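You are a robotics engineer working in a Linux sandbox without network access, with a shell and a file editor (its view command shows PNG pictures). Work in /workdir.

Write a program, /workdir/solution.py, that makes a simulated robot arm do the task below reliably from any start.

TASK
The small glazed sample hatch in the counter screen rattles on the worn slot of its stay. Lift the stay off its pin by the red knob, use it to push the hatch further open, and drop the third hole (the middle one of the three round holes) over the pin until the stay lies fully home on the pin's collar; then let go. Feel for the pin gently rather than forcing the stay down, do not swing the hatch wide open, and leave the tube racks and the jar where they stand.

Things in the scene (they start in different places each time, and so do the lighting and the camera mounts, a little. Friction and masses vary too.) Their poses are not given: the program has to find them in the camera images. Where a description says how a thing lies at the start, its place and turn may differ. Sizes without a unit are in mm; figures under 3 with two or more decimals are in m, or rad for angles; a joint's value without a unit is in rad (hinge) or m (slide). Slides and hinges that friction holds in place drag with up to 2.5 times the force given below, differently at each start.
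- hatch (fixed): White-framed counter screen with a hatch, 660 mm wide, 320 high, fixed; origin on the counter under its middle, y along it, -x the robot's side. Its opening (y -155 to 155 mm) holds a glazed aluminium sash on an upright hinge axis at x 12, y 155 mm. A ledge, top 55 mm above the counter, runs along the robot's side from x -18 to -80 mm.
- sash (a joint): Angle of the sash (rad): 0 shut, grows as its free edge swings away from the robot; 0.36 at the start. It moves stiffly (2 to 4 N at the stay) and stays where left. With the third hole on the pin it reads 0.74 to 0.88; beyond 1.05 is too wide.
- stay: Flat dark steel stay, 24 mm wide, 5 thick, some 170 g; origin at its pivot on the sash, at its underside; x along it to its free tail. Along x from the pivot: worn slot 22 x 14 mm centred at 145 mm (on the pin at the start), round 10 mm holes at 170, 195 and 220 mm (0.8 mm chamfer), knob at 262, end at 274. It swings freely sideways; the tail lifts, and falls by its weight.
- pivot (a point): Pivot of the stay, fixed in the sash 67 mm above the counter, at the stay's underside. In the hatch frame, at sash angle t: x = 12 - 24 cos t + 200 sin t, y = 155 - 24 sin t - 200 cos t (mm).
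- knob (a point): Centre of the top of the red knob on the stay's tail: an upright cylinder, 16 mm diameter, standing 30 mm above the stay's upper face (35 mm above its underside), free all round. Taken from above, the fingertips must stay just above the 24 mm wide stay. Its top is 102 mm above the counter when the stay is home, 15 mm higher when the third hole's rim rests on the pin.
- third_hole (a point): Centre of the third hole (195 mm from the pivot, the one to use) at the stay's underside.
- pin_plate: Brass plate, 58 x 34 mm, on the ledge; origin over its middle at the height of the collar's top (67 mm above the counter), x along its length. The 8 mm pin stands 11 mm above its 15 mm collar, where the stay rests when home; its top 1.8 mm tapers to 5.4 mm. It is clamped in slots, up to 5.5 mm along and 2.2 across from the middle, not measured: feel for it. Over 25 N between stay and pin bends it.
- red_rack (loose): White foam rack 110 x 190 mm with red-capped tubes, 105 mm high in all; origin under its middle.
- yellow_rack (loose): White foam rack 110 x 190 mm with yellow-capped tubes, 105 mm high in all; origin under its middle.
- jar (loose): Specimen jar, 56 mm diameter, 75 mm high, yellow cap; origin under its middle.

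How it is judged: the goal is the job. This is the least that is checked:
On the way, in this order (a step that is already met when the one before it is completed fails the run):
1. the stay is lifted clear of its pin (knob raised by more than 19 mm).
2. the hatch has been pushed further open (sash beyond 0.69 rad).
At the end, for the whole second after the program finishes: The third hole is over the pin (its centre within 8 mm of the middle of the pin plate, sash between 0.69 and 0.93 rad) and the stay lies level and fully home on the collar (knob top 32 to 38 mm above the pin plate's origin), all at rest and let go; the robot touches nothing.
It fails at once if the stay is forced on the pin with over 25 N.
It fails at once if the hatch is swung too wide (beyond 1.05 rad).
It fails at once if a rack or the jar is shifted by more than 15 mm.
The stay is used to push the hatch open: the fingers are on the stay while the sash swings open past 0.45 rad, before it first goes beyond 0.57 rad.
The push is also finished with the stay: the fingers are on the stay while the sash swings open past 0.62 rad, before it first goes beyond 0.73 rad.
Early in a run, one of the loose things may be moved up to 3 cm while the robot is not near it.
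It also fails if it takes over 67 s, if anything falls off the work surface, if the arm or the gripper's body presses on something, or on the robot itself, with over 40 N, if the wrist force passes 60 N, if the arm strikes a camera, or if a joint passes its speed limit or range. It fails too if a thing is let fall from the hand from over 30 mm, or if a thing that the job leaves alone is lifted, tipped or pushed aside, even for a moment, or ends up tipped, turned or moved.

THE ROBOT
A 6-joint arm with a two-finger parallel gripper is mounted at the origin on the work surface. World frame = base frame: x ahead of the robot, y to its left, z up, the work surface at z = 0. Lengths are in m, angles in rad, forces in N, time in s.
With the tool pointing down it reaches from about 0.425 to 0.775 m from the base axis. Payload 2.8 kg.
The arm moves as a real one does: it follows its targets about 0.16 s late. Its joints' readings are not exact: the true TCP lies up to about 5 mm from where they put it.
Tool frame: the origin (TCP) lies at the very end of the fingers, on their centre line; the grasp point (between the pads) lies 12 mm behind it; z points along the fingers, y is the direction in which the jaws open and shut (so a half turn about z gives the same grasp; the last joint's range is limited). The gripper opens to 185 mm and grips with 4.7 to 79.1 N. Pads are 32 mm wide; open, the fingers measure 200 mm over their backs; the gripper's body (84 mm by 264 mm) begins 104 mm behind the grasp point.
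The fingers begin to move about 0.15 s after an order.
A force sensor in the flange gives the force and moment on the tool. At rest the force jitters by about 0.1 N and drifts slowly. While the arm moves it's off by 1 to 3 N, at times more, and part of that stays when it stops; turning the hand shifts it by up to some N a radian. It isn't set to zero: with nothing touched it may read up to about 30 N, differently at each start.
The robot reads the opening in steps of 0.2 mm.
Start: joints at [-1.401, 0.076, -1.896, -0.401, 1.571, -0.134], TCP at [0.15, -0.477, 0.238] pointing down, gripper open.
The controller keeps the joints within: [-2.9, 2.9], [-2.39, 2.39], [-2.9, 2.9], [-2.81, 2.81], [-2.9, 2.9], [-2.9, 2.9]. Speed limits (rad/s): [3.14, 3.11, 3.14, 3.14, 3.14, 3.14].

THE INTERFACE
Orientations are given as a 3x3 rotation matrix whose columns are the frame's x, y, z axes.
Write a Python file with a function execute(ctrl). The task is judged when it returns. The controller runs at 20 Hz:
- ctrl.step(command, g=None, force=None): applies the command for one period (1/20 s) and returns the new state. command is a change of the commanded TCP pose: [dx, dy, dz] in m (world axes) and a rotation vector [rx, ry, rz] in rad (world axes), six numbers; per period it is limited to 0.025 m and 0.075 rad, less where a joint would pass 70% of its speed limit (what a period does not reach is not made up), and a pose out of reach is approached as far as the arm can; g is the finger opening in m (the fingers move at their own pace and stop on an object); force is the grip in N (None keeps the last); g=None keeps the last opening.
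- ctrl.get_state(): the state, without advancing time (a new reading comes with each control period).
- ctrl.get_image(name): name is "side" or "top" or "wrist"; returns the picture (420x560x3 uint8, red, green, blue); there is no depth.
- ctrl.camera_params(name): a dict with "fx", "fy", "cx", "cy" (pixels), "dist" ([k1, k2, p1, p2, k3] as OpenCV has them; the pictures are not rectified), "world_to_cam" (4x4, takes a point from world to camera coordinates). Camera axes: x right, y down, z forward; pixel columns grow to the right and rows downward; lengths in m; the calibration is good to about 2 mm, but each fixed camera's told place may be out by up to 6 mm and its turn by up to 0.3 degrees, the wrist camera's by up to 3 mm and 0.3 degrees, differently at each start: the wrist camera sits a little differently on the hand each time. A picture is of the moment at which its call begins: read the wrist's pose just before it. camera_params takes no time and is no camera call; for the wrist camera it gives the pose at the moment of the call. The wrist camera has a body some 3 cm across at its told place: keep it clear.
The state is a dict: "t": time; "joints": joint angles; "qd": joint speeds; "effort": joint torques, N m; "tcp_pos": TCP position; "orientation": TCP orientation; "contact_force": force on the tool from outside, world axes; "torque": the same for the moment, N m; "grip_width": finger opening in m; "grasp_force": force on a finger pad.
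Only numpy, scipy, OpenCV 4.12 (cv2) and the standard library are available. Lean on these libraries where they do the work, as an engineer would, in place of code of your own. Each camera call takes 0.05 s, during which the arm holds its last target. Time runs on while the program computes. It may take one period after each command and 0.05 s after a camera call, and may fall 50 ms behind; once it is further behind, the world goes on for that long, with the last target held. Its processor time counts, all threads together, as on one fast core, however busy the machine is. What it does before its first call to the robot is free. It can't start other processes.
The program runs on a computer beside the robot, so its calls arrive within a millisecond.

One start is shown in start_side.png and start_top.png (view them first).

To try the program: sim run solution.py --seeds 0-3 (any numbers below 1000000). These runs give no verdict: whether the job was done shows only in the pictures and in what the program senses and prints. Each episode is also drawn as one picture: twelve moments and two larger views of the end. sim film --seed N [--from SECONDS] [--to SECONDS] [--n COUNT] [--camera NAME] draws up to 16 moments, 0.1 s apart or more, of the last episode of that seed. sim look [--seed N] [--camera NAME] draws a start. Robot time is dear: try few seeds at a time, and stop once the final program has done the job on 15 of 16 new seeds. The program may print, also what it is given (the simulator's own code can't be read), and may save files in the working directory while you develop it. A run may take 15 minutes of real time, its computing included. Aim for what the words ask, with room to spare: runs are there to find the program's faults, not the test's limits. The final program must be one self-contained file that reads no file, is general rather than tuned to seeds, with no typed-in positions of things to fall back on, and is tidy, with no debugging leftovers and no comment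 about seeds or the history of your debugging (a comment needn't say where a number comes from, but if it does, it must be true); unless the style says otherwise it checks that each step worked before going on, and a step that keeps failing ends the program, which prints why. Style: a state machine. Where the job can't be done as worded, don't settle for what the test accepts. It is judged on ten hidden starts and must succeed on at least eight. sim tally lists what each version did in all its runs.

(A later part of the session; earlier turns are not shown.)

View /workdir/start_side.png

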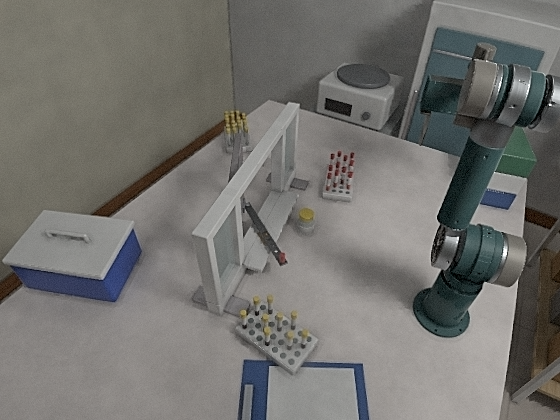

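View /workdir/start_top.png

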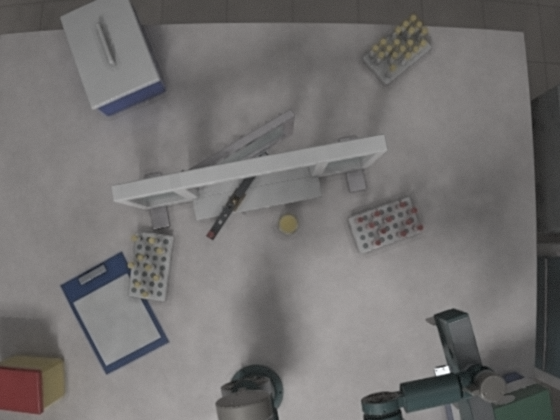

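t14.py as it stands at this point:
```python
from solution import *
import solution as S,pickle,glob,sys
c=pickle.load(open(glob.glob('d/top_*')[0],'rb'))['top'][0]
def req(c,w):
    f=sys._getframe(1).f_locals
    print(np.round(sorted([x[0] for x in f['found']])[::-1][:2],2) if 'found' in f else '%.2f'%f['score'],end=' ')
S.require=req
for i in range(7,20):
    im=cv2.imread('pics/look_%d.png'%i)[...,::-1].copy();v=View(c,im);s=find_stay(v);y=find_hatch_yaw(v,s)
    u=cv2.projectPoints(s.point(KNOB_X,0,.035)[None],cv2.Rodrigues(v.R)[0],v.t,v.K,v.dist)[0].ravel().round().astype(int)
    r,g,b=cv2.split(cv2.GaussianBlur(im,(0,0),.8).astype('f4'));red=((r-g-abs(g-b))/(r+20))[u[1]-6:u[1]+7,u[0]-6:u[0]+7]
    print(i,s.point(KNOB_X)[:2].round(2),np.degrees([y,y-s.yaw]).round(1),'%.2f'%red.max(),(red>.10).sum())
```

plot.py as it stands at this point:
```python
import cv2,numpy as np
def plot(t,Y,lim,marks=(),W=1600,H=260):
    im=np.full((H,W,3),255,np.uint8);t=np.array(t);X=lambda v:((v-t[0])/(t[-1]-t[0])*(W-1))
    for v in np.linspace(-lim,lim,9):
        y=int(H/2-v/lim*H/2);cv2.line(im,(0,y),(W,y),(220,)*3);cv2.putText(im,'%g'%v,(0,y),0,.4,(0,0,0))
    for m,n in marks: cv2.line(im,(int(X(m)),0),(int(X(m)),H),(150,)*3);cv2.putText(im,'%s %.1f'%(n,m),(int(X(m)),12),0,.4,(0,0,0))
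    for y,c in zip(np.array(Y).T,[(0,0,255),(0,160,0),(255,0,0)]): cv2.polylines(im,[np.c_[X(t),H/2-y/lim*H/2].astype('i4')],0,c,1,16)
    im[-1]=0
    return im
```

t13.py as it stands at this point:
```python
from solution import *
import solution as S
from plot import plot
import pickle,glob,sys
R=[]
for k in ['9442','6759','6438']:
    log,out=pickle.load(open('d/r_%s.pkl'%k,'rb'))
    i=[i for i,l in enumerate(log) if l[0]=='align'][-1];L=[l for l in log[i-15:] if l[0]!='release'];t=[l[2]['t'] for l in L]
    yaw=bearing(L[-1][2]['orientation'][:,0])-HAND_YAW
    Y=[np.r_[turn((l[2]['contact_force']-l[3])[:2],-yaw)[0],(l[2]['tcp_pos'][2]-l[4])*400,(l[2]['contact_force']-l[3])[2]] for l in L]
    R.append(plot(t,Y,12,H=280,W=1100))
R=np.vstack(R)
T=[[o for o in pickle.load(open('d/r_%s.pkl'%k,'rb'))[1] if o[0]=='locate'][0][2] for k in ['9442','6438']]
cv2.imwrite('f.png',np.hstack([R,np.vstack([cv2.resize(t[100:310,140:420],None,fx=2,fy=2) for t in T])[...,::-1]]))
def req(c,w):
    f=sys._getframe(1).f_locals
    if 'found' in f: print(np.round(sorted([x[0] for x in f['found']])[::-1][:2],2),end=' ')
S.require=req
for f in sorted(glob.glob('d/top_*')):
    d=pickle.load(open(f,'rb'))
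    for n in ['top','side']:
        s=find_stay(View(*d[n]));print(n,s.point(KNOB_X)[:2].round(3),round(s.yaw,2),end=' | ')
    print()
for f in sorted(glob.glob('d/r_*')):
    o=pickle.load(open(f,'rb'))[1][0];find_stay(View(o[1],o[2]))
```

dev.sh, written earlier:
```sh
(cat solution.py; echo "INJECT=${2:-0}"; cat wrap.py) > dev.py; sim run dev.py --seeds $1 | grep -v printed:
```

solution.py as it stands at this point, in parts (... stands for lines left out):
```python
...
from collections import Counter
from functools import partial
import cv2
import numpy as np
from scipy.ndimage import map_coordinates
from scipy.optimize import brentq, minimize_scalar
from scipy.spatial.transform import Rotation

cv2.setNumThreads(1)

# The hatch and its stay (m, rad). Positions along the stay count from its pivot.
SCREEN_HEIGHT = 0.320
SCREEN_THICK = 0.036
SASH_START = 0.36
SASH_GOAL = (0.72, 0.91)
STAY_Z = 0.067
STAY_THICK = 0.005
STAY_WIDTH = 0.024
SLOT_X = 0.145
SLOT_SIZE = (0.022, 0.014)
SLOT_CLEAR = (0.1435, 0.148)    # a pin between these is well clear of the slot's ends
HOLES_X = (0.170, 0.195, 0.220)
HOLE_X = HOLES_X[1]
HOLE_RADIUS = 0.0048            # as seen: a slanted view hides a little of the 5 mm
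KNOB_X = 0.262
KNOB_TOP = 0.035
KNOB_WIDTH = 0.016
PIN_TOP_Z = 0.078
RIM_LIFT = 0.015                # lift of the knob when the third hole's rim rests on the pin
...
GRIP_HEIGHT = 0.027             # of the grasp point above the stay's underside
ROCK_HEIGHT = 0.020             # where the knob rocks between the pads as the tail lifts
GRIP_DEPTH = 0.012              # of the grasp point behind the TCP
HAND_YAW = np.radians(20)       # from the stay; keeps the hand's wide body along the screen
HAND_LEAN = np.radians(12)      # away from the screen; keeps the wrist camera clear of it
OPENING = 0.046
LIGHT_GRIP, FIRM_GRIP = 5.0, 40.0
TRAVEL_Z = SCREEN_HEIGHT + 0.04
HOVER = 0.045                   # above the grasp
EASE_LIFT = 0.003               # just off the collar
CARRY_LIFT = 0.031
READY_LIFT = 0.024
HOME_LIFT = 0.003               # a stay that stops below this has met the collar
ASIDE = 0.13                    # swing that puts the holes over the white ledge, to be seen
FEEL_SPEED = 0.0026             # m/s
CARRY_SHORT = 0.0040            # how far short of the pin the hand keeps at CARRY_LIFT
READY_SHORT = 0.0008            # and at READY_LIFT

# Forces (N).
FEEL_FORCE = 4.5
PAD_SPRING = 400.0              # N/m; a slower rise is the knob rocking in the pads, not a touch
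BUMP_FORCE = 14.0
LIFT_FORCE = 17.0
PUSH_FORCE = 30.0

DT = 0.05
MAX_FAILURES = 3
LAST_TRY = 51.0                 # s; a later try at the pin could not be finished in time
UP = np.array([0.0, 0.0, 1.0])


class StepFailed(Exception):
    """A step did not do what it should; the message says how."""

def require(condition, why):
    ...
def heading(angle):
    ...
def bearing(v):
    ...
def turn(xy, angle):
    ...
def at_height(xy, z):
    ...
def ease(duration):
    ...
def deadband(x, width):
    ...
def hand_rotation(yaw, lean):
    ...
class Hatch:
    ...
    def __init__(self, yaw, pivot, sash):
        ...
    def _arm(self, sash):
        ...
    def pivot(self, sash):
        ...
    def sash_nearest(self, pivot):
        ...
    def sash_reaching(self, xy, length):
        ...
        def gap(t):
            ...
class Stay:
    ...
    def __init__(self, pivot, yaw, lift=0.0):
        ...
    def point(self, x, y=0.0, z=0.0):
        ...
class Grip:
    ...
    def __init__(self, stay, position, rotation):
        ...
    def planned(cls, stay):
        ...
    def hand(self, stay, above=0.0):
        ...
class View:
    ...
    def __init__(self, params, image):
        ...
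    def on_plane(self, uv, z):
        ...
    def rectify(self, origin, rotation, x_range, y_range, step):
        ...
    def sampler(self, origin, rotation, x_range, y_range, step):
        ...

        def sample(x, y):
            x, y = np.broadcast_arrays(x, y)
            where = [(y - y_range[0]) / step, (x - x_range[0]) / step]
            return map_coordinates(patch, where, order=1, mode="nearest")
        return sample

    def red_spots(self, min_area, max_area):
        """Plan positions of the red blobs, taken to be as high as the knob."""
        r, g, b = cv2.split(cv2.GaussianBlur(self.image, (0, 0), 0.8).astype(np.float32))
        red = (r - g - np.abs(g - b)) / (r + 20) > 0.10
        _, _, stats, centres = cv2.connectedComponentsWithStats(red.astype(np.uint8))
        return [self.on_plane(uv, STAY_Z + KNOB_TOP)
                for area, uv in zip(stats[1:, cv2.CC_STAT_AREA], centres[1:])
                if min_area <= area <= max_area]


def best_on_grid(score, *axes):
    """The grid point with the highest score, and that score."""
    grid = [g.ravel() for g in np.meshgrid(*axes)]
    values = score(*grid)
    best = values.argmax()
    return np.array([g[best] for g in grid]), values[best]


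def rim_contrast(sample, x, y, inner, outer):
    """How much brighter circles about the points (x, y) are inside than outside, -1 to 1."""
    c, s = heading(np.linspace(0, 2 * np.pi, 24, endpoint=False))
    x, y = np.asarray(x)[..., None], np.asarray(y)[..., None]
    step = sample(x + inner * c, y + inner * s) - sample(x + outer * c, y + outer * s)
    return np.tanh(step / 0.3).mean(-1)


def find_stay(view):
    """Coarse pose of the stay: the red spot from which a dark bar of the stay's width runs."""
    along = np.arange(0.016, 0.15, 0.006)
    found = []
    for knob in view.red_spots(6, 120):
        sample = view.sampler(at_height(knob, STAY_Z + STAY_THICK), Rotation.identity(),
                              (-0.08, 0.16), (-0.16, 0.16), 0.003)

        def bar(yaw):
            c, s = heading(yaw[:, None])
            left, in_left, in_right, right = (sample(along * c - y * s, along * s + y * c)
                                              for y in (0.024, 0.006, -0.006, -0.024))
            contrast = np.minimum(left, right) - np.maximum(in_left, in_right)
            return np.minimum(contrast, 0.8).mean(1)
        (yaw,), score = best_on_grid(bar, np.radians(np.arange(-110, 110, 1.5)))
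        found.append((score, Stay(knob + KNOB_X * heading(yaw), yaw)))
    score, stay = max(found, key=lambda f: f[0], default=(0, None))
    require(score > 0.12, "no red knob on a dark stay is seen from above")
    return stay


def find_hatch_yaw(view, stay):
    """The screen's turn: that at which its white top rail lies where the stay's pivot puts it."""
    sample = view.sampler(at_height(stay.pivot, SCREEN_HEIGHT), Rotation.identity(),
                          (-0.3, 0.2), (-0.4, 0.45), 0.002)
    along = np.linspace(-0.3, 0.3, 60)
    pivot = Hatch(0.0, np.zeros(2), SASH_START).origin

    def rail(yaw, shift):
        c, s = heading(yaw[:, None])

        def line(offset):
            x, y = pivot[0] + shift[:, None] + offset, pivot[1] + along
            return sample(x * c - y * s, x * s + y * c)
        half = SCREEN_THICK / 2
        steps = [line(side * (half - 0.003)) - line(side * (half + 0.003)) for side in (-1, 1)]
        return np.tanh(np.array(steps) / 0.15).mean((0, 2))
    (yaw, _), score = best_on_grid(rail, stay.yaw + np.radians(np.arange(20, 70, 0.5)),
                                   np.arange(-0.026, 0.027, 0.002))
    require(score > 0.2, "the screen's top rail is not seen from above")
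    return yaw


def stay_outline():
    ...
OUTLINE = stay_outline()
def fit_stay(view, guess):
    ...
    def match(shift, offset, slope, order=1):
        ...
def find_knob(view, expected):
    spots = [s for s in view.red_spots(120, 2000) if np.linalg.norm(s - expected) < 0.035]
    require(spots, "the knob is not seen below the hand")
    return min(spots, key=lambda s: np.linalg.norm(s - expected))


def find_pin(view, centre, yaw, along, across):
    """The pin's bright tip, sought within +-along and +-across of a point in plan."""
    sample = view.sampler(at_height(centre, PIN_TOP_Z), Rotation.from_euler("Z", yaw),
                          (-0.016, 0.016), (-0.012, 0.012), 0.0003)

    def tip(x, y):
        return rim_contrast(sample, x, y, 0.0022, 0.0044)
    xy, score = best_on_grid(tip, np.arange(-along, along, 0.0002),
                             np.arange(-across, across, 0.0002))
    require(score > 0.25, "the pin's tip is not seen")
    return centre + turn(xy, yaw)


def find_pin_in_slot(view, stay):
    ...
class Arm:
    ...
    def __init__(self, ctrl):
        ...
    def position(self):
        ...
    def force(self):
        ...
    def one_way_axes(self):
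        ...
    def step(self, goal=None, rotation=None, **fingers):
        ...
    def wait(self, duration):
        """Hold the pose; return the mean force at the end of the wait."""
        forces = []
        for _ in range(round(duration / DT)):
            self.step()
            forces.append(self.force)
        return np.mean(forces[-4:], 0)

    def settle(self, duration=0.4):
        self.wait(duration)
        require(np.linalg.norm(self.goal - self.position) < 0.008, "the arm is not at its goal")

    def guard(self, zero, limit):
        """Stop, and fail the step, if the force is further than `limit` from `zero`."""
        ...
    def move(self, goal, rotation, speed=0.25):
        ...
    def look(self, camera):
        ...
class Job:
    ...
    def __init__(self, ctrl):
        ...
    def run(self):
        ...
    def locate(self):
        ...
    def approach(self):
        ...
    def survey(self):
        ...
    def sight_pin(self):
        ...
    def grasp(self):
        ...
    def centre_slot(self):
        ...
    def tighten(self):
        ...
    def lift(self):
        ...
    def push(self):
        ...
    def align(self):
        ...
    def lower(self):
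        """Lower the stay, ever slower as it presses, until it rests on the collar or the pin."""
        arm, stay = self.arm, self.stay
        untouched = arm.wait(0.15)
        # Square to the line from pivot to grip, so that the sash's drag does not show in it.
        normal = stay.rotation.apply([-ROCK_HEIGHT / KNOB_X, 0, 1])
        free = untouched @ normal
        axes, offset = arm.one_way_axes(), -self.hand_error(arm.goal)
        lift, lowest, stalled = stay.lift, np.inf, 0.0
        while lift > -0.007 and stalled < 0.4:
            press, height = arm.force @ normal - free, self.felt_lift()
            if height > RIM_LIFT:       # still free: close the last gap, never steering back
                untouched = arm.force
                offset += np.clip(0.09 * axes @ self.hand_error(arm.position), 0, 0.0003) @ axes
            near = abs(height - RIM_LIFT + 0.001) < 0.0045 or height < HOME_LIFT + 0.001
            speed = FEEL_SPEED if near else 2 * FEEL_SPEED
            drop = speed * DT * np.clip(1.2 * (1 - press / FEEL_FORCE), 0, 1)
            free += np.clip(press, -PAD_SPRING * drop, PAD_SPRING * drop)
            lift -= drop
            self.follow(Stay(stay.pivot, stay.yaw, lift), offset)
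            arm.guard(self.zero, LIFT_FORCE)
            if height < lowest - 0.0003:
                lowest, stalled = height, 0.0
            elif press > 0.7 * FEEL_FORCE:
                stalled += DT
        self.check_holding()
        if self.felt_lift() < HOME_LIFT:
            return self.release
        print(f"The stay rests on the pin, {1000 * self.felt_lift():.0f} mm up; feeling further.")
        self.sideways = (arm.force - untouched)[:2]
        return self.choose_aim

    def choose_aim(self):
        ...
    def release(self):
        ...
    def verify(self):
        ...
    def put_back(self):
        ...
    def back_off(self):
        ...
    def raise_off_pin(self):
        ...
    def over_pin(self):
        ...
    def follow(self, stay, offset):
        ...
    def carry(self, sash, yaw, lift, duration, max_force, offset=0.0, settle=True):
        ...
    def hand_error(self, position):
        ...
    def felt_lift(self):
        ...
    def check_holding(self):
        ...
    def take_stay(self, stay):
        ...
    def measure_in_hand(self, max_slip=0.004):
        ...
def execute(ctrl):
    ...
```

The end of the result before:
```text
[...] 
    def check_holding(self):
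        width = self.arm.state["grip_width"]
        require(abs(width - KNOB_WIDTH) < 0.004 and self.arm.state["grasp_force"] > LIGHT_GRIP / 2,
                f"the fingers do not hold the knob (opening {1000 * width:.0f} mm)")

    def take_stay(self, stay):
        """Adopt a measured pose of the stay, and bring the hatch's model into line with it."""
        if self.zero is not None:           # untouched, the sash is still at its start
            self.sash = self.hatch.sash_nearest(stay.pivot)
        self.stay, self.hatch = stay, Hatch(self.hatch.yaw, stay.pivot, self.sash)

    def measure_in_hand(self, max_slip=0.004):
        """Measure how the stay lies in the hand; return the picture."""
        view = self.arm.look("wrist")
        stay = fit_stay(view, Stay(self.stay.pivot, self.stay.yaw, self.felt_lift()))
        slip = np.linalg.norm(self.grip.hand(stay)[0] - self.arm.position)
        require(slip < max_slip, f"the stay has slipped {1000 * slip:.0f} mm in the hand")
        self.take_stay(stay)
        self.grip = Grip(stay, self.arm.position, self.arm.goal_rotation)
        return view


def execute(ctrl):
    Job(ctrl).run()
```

```bash
cd /workdir; python3 - <<'E'
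s=open('solution.py').read()
def rep(a,b,n=1):
    global s
    assert s.count(a)==n,(a,s.count(a))
    s=s.replace(a,b)
def between(a,b,new):
    global s
    i=s.index(a);j=s.index(b,i);s=s[:i]+new+s[j:]
rep("def red_spots(self, min_area","def red_spots(self, redness, min_area");rep("(r + 20) > 0.10","(r + 20) > redness")
rep("in view.red_spots(6, 120):","in view.red_spots(0.12, 6, 120) + view.red_spots(0.06, 10, 160):")
rep("view.red_spots(120, 2000) if","view.red_spots(0.1, 120, 2000) if")
rep("SASH_GOAL = (0.72, 0.91)","SASH_GOAL = (0.70, 0.92)")
rep("    pivot = Hatch(0.0, np.zeros(2), SASH_START).origin","    middle = Hatch(0.0, np.zeros(2), SASH_START).origin     # of the screen, from the pivot")
rep("x, y = pivot[0] + shift[:, None] + offset, pivot[1] + along","x, y = middle[0] + shift[:, None] + offset, middle[1] + along")
between("def rim_contrast","def find_stay","")
rep("""
    def tip(x, y):
        return rim_contrast(sample, x, y, 0.0022, 0.0044)
""","""    c, s = heading(np.linspace(0, 2 * np.pi, 24, endpoint=False))

    def tip(x, y):
        inside, outside = (sample(x[:, None] + r * c, y[:, None] + r * s) for r in (0.0022, 0.0044))
        return np.tanh((inside - outside) / 0.3).mean(1)
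""")
rep("def settle(self, duration=0.4)","def settle(self, duration)")
open('solution.py','w').write(s)
E
sed -i 's/range(7,20)/range(1,38)/' t14.py; python3 t14.py | awk '{printf "%s %s | ",$1,$2}'; echo; awk 'length>100' solution.py; sh dev.sh 21,44
```

```text
[0.65 0.65] | [0.54 0.53] | [0.53 0.52] | [0.53 0.5 | [0.6 0.6] | [0.45 0.44] | [0.56 0.56] | [0.3 0.3] | [0.35 0.35] | [0.38 0.38] | [0.47 0.47] | [0.31 0.3 | [0.5 0.5] | [0.4 0.39] | [0.43 0.43] | [0.4 0.39] | [0.47 0.46] | [0.62 0.62] | [0.47 0.47] | [0.63 0.63] | [0.29 0.29] | [0.45 0.44] | [0.3 0.3] | [0.6 0.6] | [0.39 0.38] | [0.42 0.42] | [0.45 0.44] | [0.24 0.24] | [0.31 0.31] | [0.7 0.69] | [0.49 0.48] | [0.63 0.63] | [0.59 0.59] | [0.36 0.35] | [0.46 0.46] | [0.37 0.37] | [0.6 0.6] | 
seed 21: ran (34.46 s, 0.21 s of it while the program computed)
  peaks (forces smoothed over 0.04 s; joint_speed as a share of its limit): {'wrist_N': 12.29, 'joint_speed': 0.34}
    9366
      0.0 locate  | stay 0.31 hatch_yaw 0.73
      5.3 survey  | outline 0.67 pin 0.97
      7.1 sight_pin dpin [-1.1  0.5] off [-3.   2.8] | pin 0.88
     11.9 grasp F along 1.7 across 1.1 up 0.8 | 
     13.1 centre_slot F along 6.5 across 2.2 up 3.9 off [-1.9 -0. ] | outline 0.70 slip 2.4 pin 0.98
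     13.7 tighten F along 5.9 across 0.3 up -1.5 off [-1.9  1.5] | outline 0.69 slip 0.1 pin 0.98
     16.5 lift F along 8.2 across 1.7 up -2.1 | outline 0.84 slip 0.7
     20.1 push F along 6.6 across 3.7 up -1.2 | outline 0.65 slip 0.5
     22.0 align F along 10.8 across 1.4 up -0.6 err [ 3.  -1.3] | 
     30.5 lower F along 9.2 across 7.0 up 10.1 rimerr [ 0.1 -0. ] end -0.3 sash 0.794 Fz@rim 5.6 | 
     33.1 release F along 5.2 across 5.6 up 7.7 | 
     33.1 verify  | pin 0.99 miss 0.1
    Done: the third hole is on the pin and the stay lies on the collar.
seed 44: ran (34.52 s, 0.22 s of it while the program computed)
  peaks (forces smoothed over 0.04 s; joint_speed as a share of its limit): {'wrist_N': 11.22, 'joint_speed': 0.4}
    3006
      0.0 locate  | stay 0.48 hatch_yaw 0.79
      5.0 survey  | outline 0.63 pin 0.97
      6.9 sight_pin dpin [-1.3 -0.9] off [4.  0.2] | pin 0.88
     11.9 grasp F along 1.2 across 1.9 up 1.5 | 
     13.0 centre_slot F along 6.7 across 0.6 up 0.5 off [ 4.5 -0. ] | outline 0.62 slip 0.8 pin 0.97
     13.6 tighten F along 5.6 across 0.6 up -0.7 off [6.3 1.3] | outline 0.65 slip 0.6 pin 0.97
     16.4 lift F along 5.5 across 1.2 up -0.5 | outline 0.74 slip 0.5
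     20.0 push F along 6.8 across 4.8 up -1.1 | outline 0.91 slip 0.7
     22.0 align F along 11.0 across 1.3 up 0.7 err [ 3.  -2.8] | 
     30.5 lower F along 9.1 across 4.7 up 10.6 rimerr [-0.1  0.1] end -0.2 sash 0.849 Fz@rim 2.9 | 
     33.2 release F along 6.4 across 4.4 up 8.3 | 
     33.2 verify  | pin 0.95 miss 0.2
    Done: the third hole is on the pin and the stay lies on the collar.
seed 21 drawn, picture: /workdir/pics/film_46_21.png
seed 44 drawn, picture: /workdir/pics/film_46_44.png
2 run
```

```bash
cd /workdir; cat > t13.py <<'E'
from solution import *
from plot import plot
import pickle,glob,sys
R=[]
for k in sys.argv[1:]:
    log,out=pickle.load(open('d/r_%s.pkl'%k,'rb'))
    L=[l for l in log if l[0]=='lower'];t=[l[2]['t'] for l in L]
    yaw=bearing(L[-1][2]['orientation'][:,0])-HAND_YAW
    R.append(plot(t,[np.r_[turn((l[2]['contact_force']-l[3])[:2],-yaw),(l[2]['contact_force']-l[3])[2]] for l in L],12,H=200,W=1200))
    R.append(plot(t,[np.r_[turn(-l[5][:2],-yaw)*1e3,(l[2]['tcp_pos'][2]-l[4])*100] for l in L],2,H=160,W=1200))
cv2.imwrite('f.png',np.vstack(R))
E
python3 t13.py 9366 3006 9442
```

View /workdir/f.png

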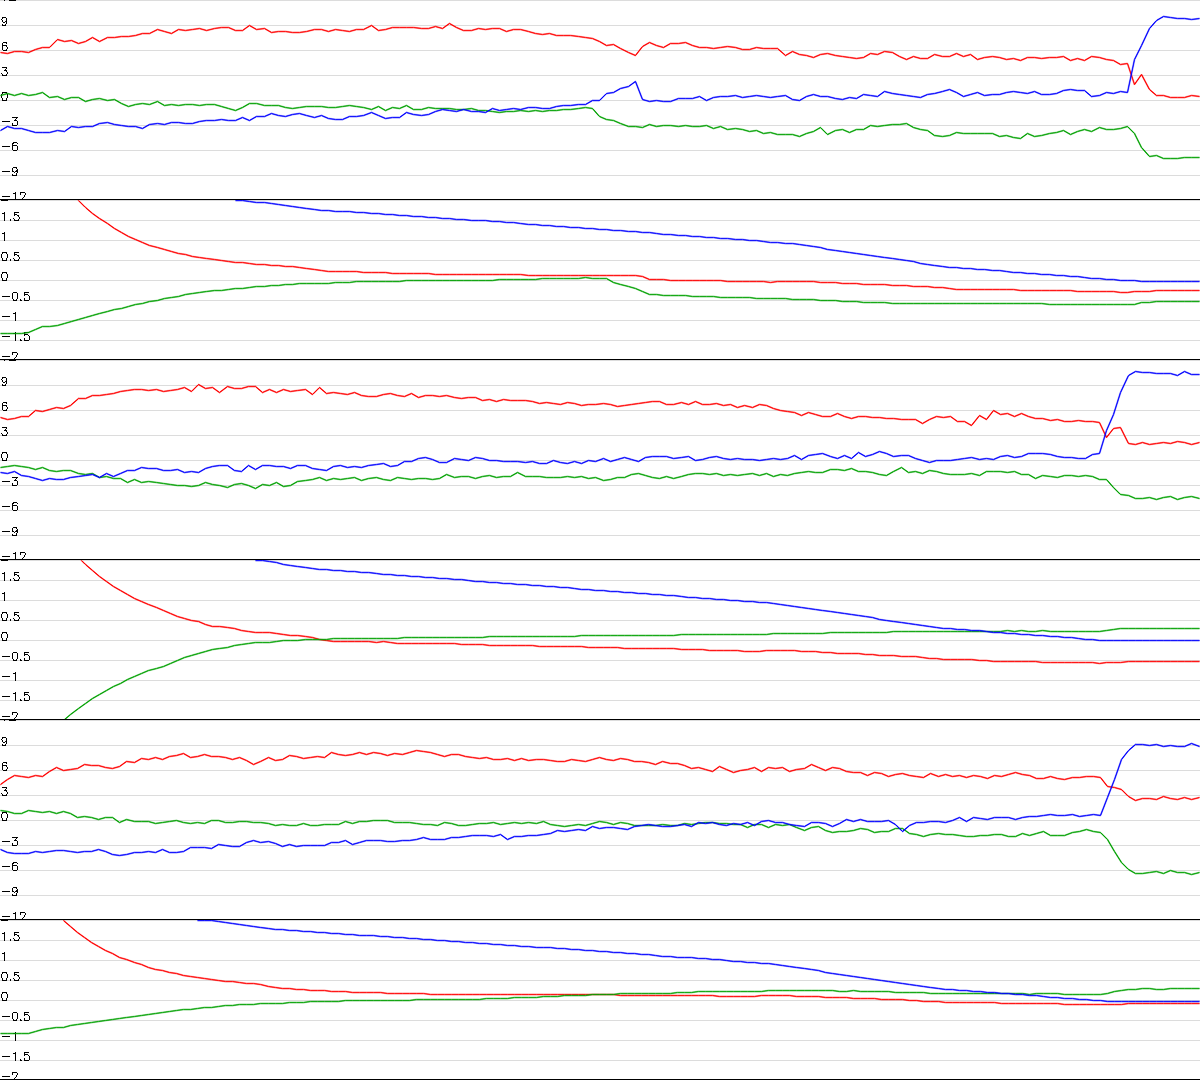

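```bash
cd /workdir; python3 - <<'E'
s=open('solution.py').read()
def rep(a,b,n=1):
    global s
    assert s.count(a)==n,(a,s.count(a))
    s=s.replace(a,b)
rep("""            near = abs(height - RIM_LIFT + 0.001) < 0.0045 or height < HOME_LIFT + 0.001
            speed = FEEL_SPEED if near else 2 * FEEL_SPEED
""","""            speed = np.interp(height, *LOWERING_SPEED)
""")
rep("FEEL_SPEED = 0.0026             # m/s\n","")
rep("# and at READY_LIFT\n","""# and at READY_LIFT
LOWERING_SPEED = (              # (lifts, m/s at them): slow at the collar and at the pin's tip
    (0.0012, 0.004, 0.006, 0.009, 0.010, 0.0175, 0.019),
    (0.0012, 0.004, 0.005, 0.005, 0.0026, 0.0026, 0.005))
""")
rep("LAST_TRY = 51.0","LAST_TRY = 49.0")
open('solution.py','w').write(s)
E
sim run solution.py --seeds 100-107 | grep -v printed:
```

```text
seed 100: ran (35.05 s)
  peaks (forces smoothed over 0.04 s; joint_speed as a share of its limit): {'wrist_N': 9.88, 'joint_speed': 0.28}
    Done: the third hole is on the pin and the stay lies on the collar.
seed 101: ran (34.45 s)
  peaks (forces smoothed over 0.04 s; joint_speed as a share of its limit): {'wrist_N': 8.45, 'joint_speed': 0.31}
    Done: the third hole is on the pin and the stay lies on the collar.
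seed 102: ran (34.85 s)
  peaks (forces smoothed over 0.04 s; joint_speed as a share of its limit): {'wrist_N': 9.58, 'joint_speed': 0.36}
    Done: the third hole is on the pin and the stay lies on the collar.
seed 103: ran (34.3 s)
  peaks (forces smoothed over 0.04 s; joint_speed as a share of its limit): {'wrist_N': 8.2, 'joint_speed': 0.4}
    Done: the third hole is on the pin and the stay lies on the collar.
seed 104: ran (35.25 s)
  peaks (forces smoothed over 0.04 s; joint_speed as a share of its limit): {'wrist_N': 9.81, 'joint_speed': 0.29}
    Done: the third hole is on the pin and the stay lies on the collar.
seed 105: ran (35.3 s)
  peaks (forces smoothed over 0.04 s; joint_speed as a share of its limit): {'wrist_N': 10.71, 'joint_speed': 0.3}
    Done: the third hole is on the pin and the stay lies on the collar.
seed 106: ran (34.2 s)
  peaks (forces smoothed over 0.04 s; joint_speed as a share of its limit): {'wrist_N': 10.3, 'joint_speed': 0.33}
    Done: the third hole is on the pin and the stay lies on the collar.
seed 107: ran (34.55 s)
  peaks (forces smoothed over 0.04 s; joint_speed as a share of its limit): {'wrist_N': 9.23, 'joint_speed': 0.38}
    Done: the third hole is on the pin and the stay lies on the collar.
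seed 100 drawn, picture: /workdir/pics/film_54_100.png
seed 101 drawn, picture: /workdir/pics/film_54_101.png
seed 102 drawn, picture: /workdir/pics/film_54_102.png
seed 103 drawn, picture: /workdir/pics/film_54_103.png
seed 104 drawn, picture: /workdir/pics/film_54_104.png
seed 105 drawn, picture: /workdir/pics/film_54_105.png
seed 106 drawn, picture: /workdir/pics/film_54_106.png
seed 107 drawn, picture: /workdir/pics/film_54_107.png
8 run
```

```bash
cd /workdir; sim run solution.py --seeds 108-115 | grep -v -e printed: -e drawn; python3 -c "
import cv2,glob,numpy as np
I=[cv2.imread(glob.glob('pics/film_*_%d.png'%s)[0]) for s in range(100,116)]
W=[i[675+60:675+330,200:470] for i in I];W=[cv2.resize(w,(400,400),interpolation=cv2.INTER_CUBIC) for w in W]
T=[cv2.resize(i[675+50:675+350,680:1120],(440,300)) for i in I]
g=lambda A:np.vstack([np.hstack(A[k:k+4]) for k in range(0,16,4)])
cv2.imwrite('m.png',g(W));cv2.imwrite('f.png',g(T))"
```

View /workdir/m.png

View /workdir/f.png

```text
seed 108: ran (35.1 s)
  peaks (forces smoothed over 0.04 s; joint_speed as a share of its limit): {'wrist_N': 8.28, 'joint_speed': 0.29}
    Done: the third hole is on the pin and the stay lies on the collar.
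seed 109: ran (35.75 s)
  peaks (forces smoothed over 0.04 s; joint_speed as a share of its limit): {'wrist_N': 11.78, 'joint_speed': 0.32}
    Done: the third hole is on the pin and the stay lies on the collar.
seed 110: ran (34.9 s)
  peaks (forces smoothed over 0.04 s; joint_speed as a share of its limit): {'wrist_N': 8.4, 'joint_speed': 0.29}
    Done: the third hole is on the pin and the stay lies on the collar.
seed 111: ran (33.35 s)
  peaks (forces smoothed over 0.04 s; joint_speed as a share of its limit): {'wrist_N': 9.26, 'joint_speed': 0.4}
    Done: the third hole is on the pin and the stay lies on the collar.
seed 112: ran (34.75 s)
  peaks (forces smoothed over 0.04 s; joint_speed as a share of its limit): {'wrist_N': 10.93, 'joint_speed': 0.35}
    Done: the third hole is on the pin and the stay lies on the collar.
seed 113: ran (33.85 s)
  peaks (forces smoothed over 0.04 s; joint_speed as a share of its limit): {'wrist_N': 9.62, 'joint_speed': 0.4}
    Done: the third hole is on the pin and the stay lies on the collar.
seed 114: ran (34.3 s)
  peaks (forces smoothed over 0.04 s; joint_speed as a share of its limit): {'wrist_N': 8.72, 'joint_speed': 0.31}
    Done: the third hole is on the pin and the stay lies on the collar.
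seed 115: ran (34.4 s)
  peaks (forces smoothed over 0.04 s; joint_speed as a share of its limit): {'wrist_N': 9.24, 'joint_speed': 0.34}
    Done: the third hole is on the pin and the stay lies on the collar.
8 run
```

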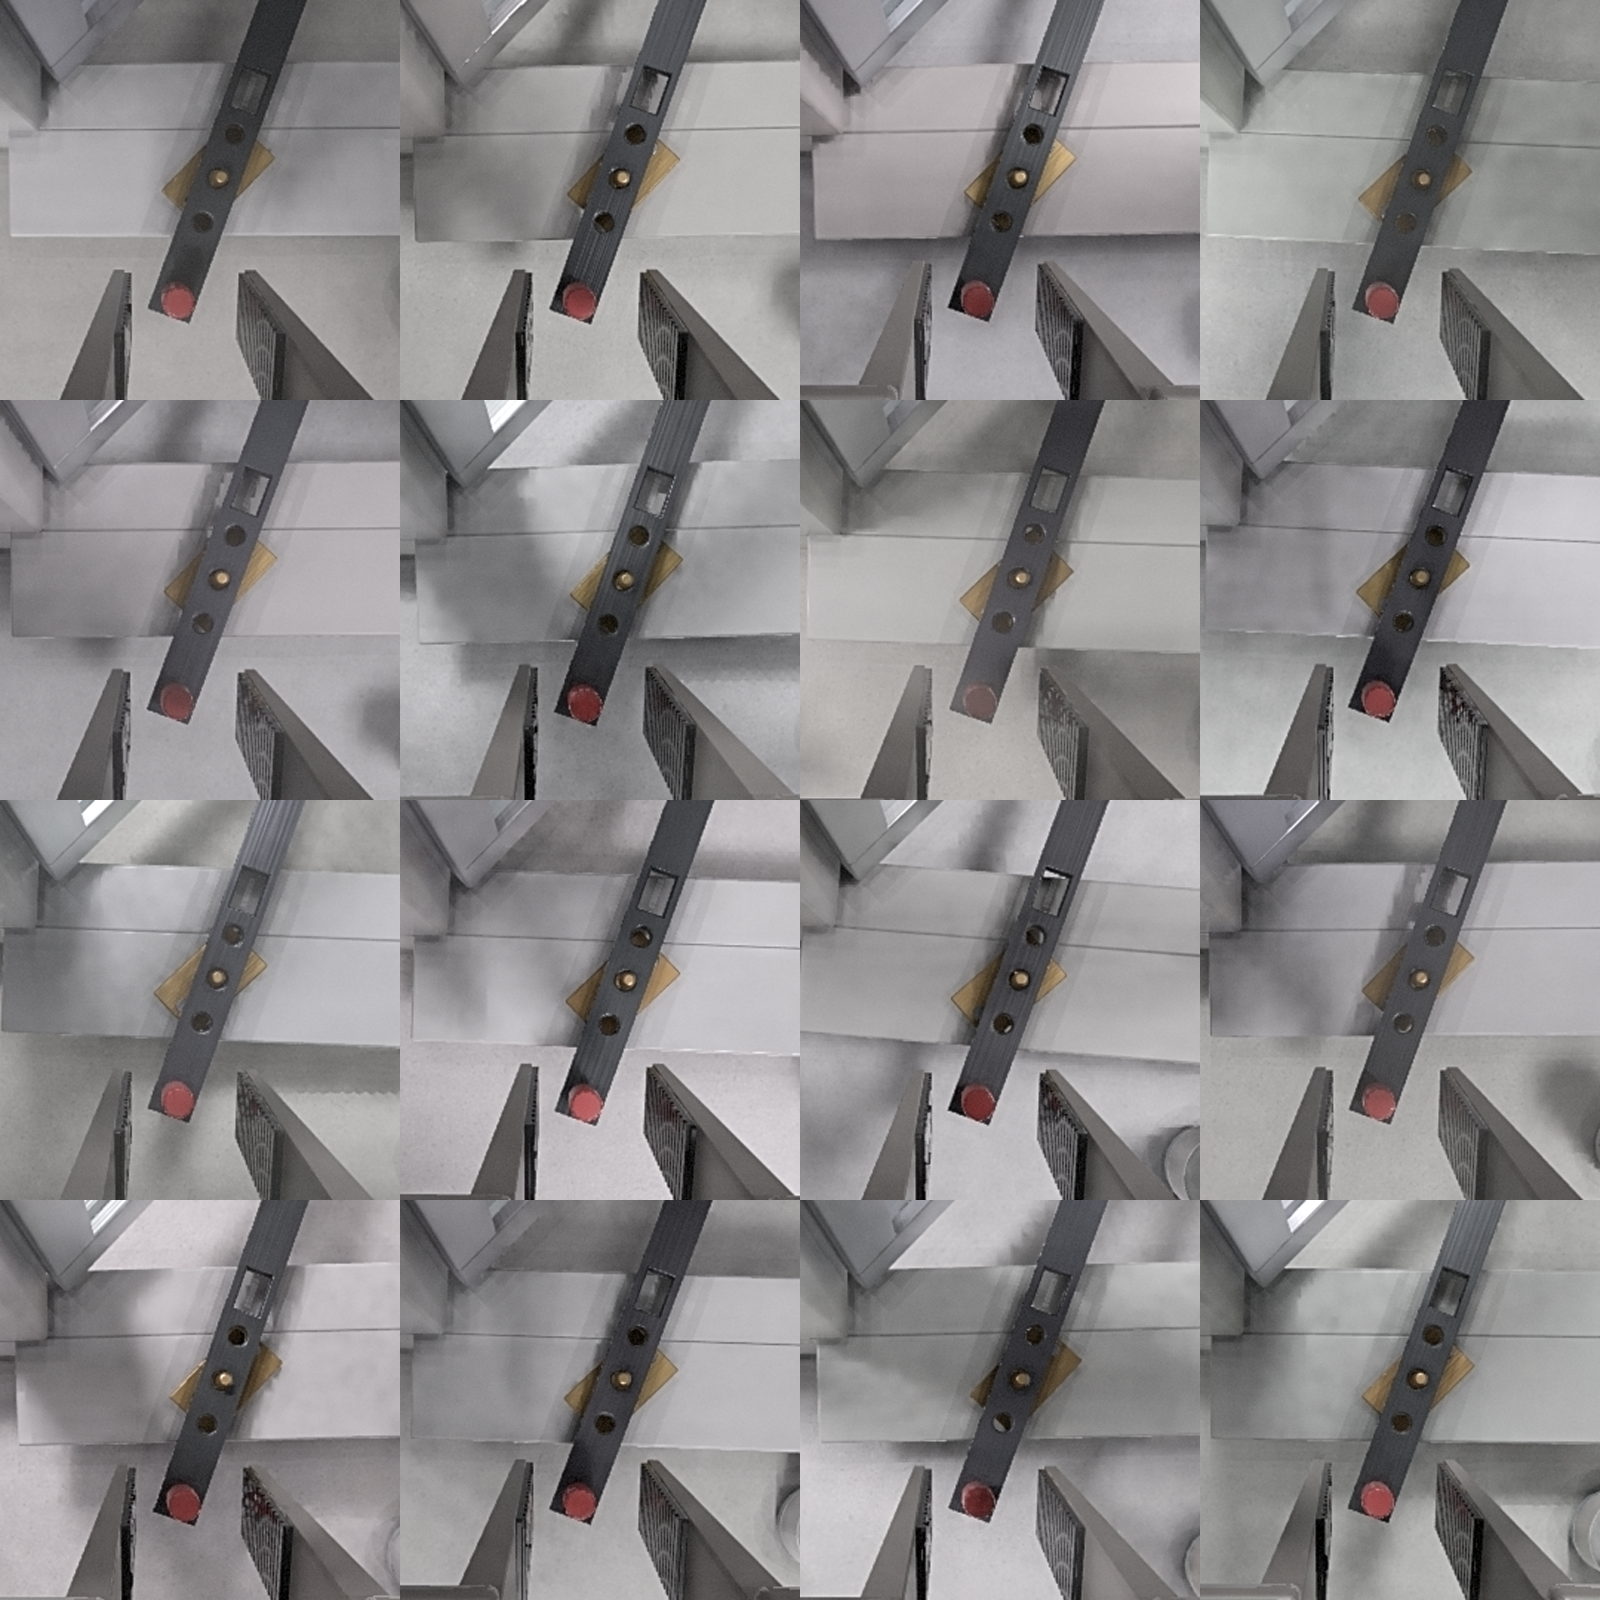

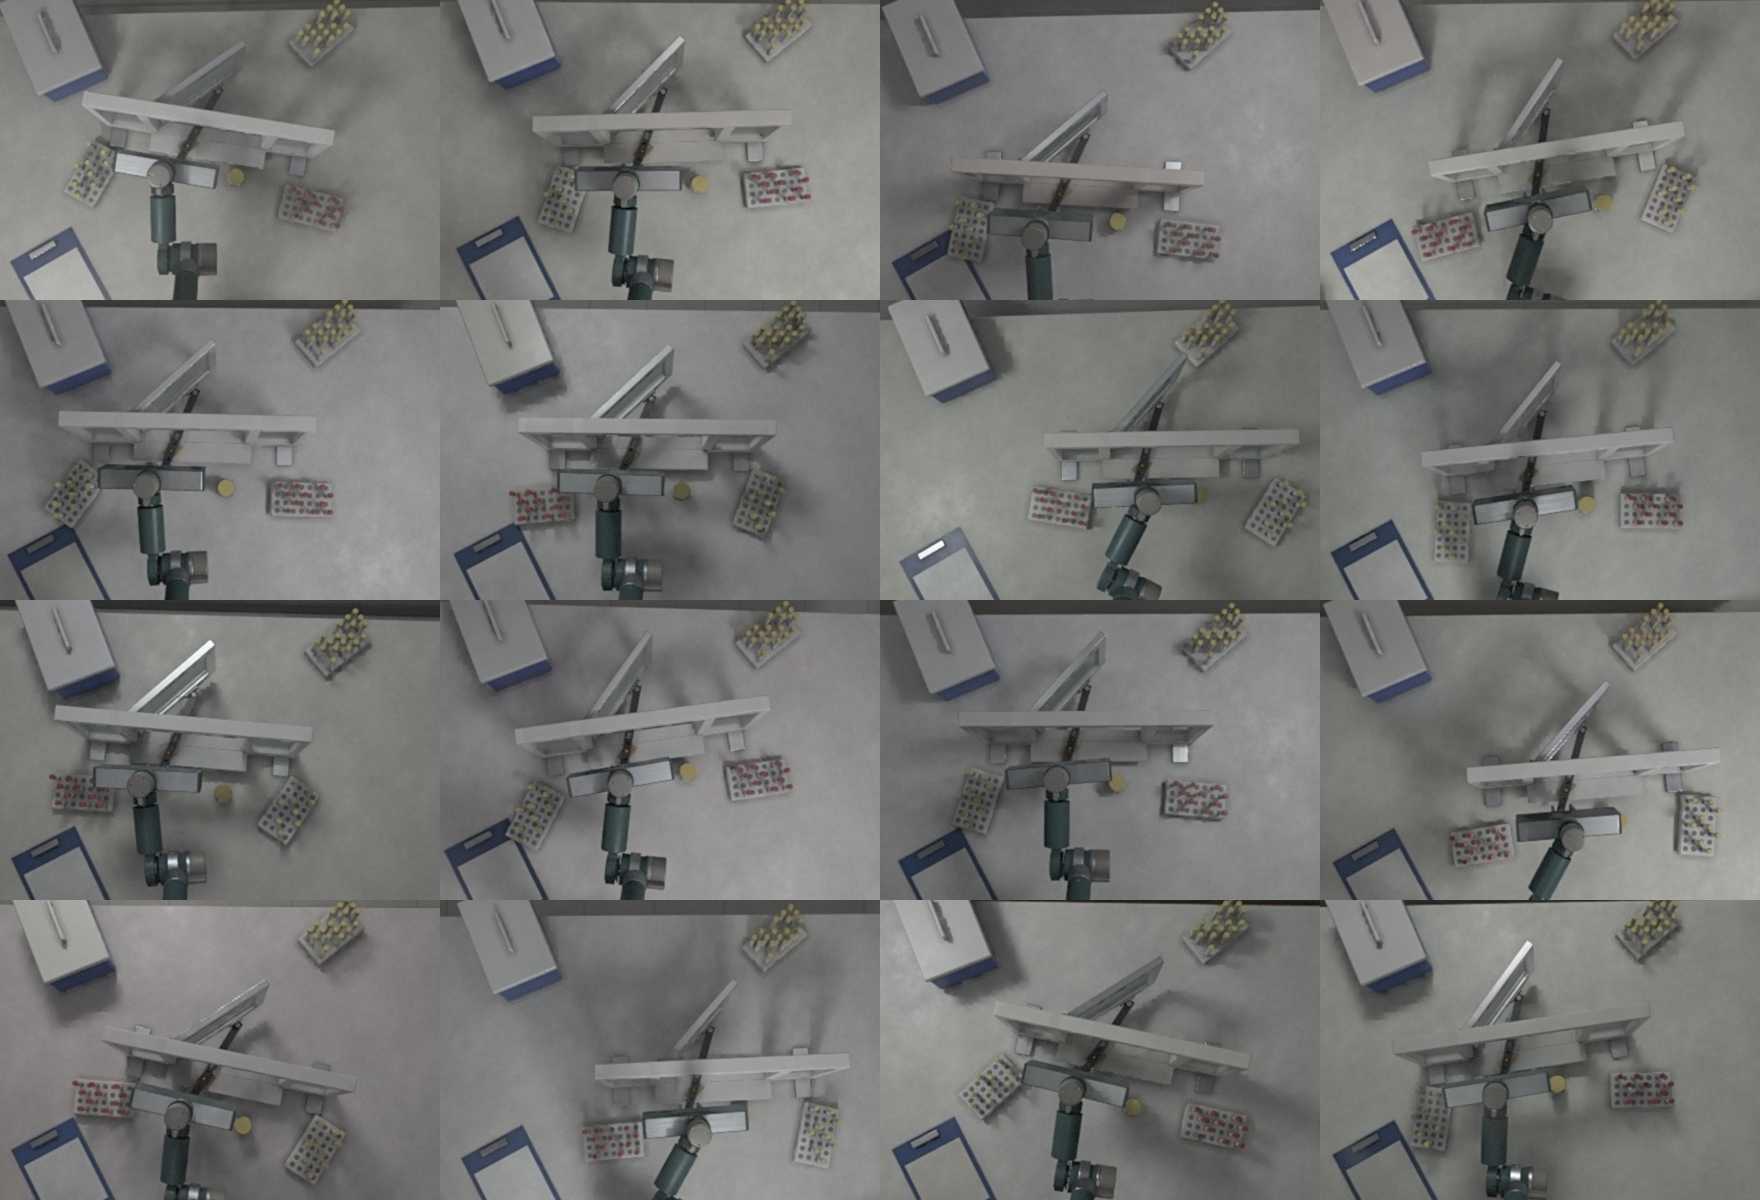

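```bash
cd /workdir; sim tally | tail -25; mkdir -p scratch; mv t[0-9]*.py base.py part2.py lib.py rect.py probe.py kin*.py plot.py old.py wrap.py dev.py dev.sh m.png f.png p_*.png d scratch/; rm -rf __pycache__; ls; grep -n -i -e seed -e 'open(' -e pickle solution.py
```

```text
versions 1-7: 22 runs
version 8, dev.py: 2 runs, on seeds 9-10; peak wrist force 29 N, highest fall 0 mm, largest shift of a thing to be left alone 0 mm
version 9, probe.py: 2 runs, on seeds 2,8; peak wrist force 2 N, highest fall 0 mm, largest shift of a thing to be left alone 0 mm
version 10, dev.py: 2 runs, on seeds 6,8; peak wrist force 15 N, highest fall 0 mm, largest shift of a thing to be left alone 0 mm
version 11, dev.py: 2 runs, on seeds 9-10; peak wrist force 17 N, highest fall 0 mm, largest shift of a thing to be left alone 0 mm
version 12, dev.py: 2 runs, on seeds 8,10; peak wrist force 14 N, highest fall 0 mm, largest shift of a thing to be left alone 0 mm
version 13, dev.py: 4 runs, on seeds 11-14; peak wrist force 10 N, highest fall 0 mm, largest shift of a thing to be left alone 0 mm
version 14, dev.py: 1 runs, on seeds 10; peak wrist force 12 N, highest fall 0 mm, largest shift of a thing to be left alone 0 mm
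version 15, dev.py: 1 runs, on seeds 9; peak wrist force 11 N, highest fall 0 mm, largest shift of a thing to be left alone 0 mm
version 16, dev.py: 3 runs, on seeds 13-15; peak wrist force 11 N, highest fall 0 mm, largest shift of a thing to be left alone 0 mm
version 17, dev.py: 3 runs, on seeds 15,28,31; peak wrist force 11 N, highest fall 0 mm, largest shift of a thing to be left alone 0 mm
version 18, dev.py: 2 runs, on seeds 21,44; peak wrist force 12 N, highest fall 0 mm, largest shift of a thing to be left alone 0 mm
version 19, solution.py as it stands: 16 runs, on seeds 100-115; peak wrist force 12 N, highest fall 0 mm, largest shift of a thing to be left alone 0 mm
pics
scratch
solution.py
start_side.png
start_top.png
```

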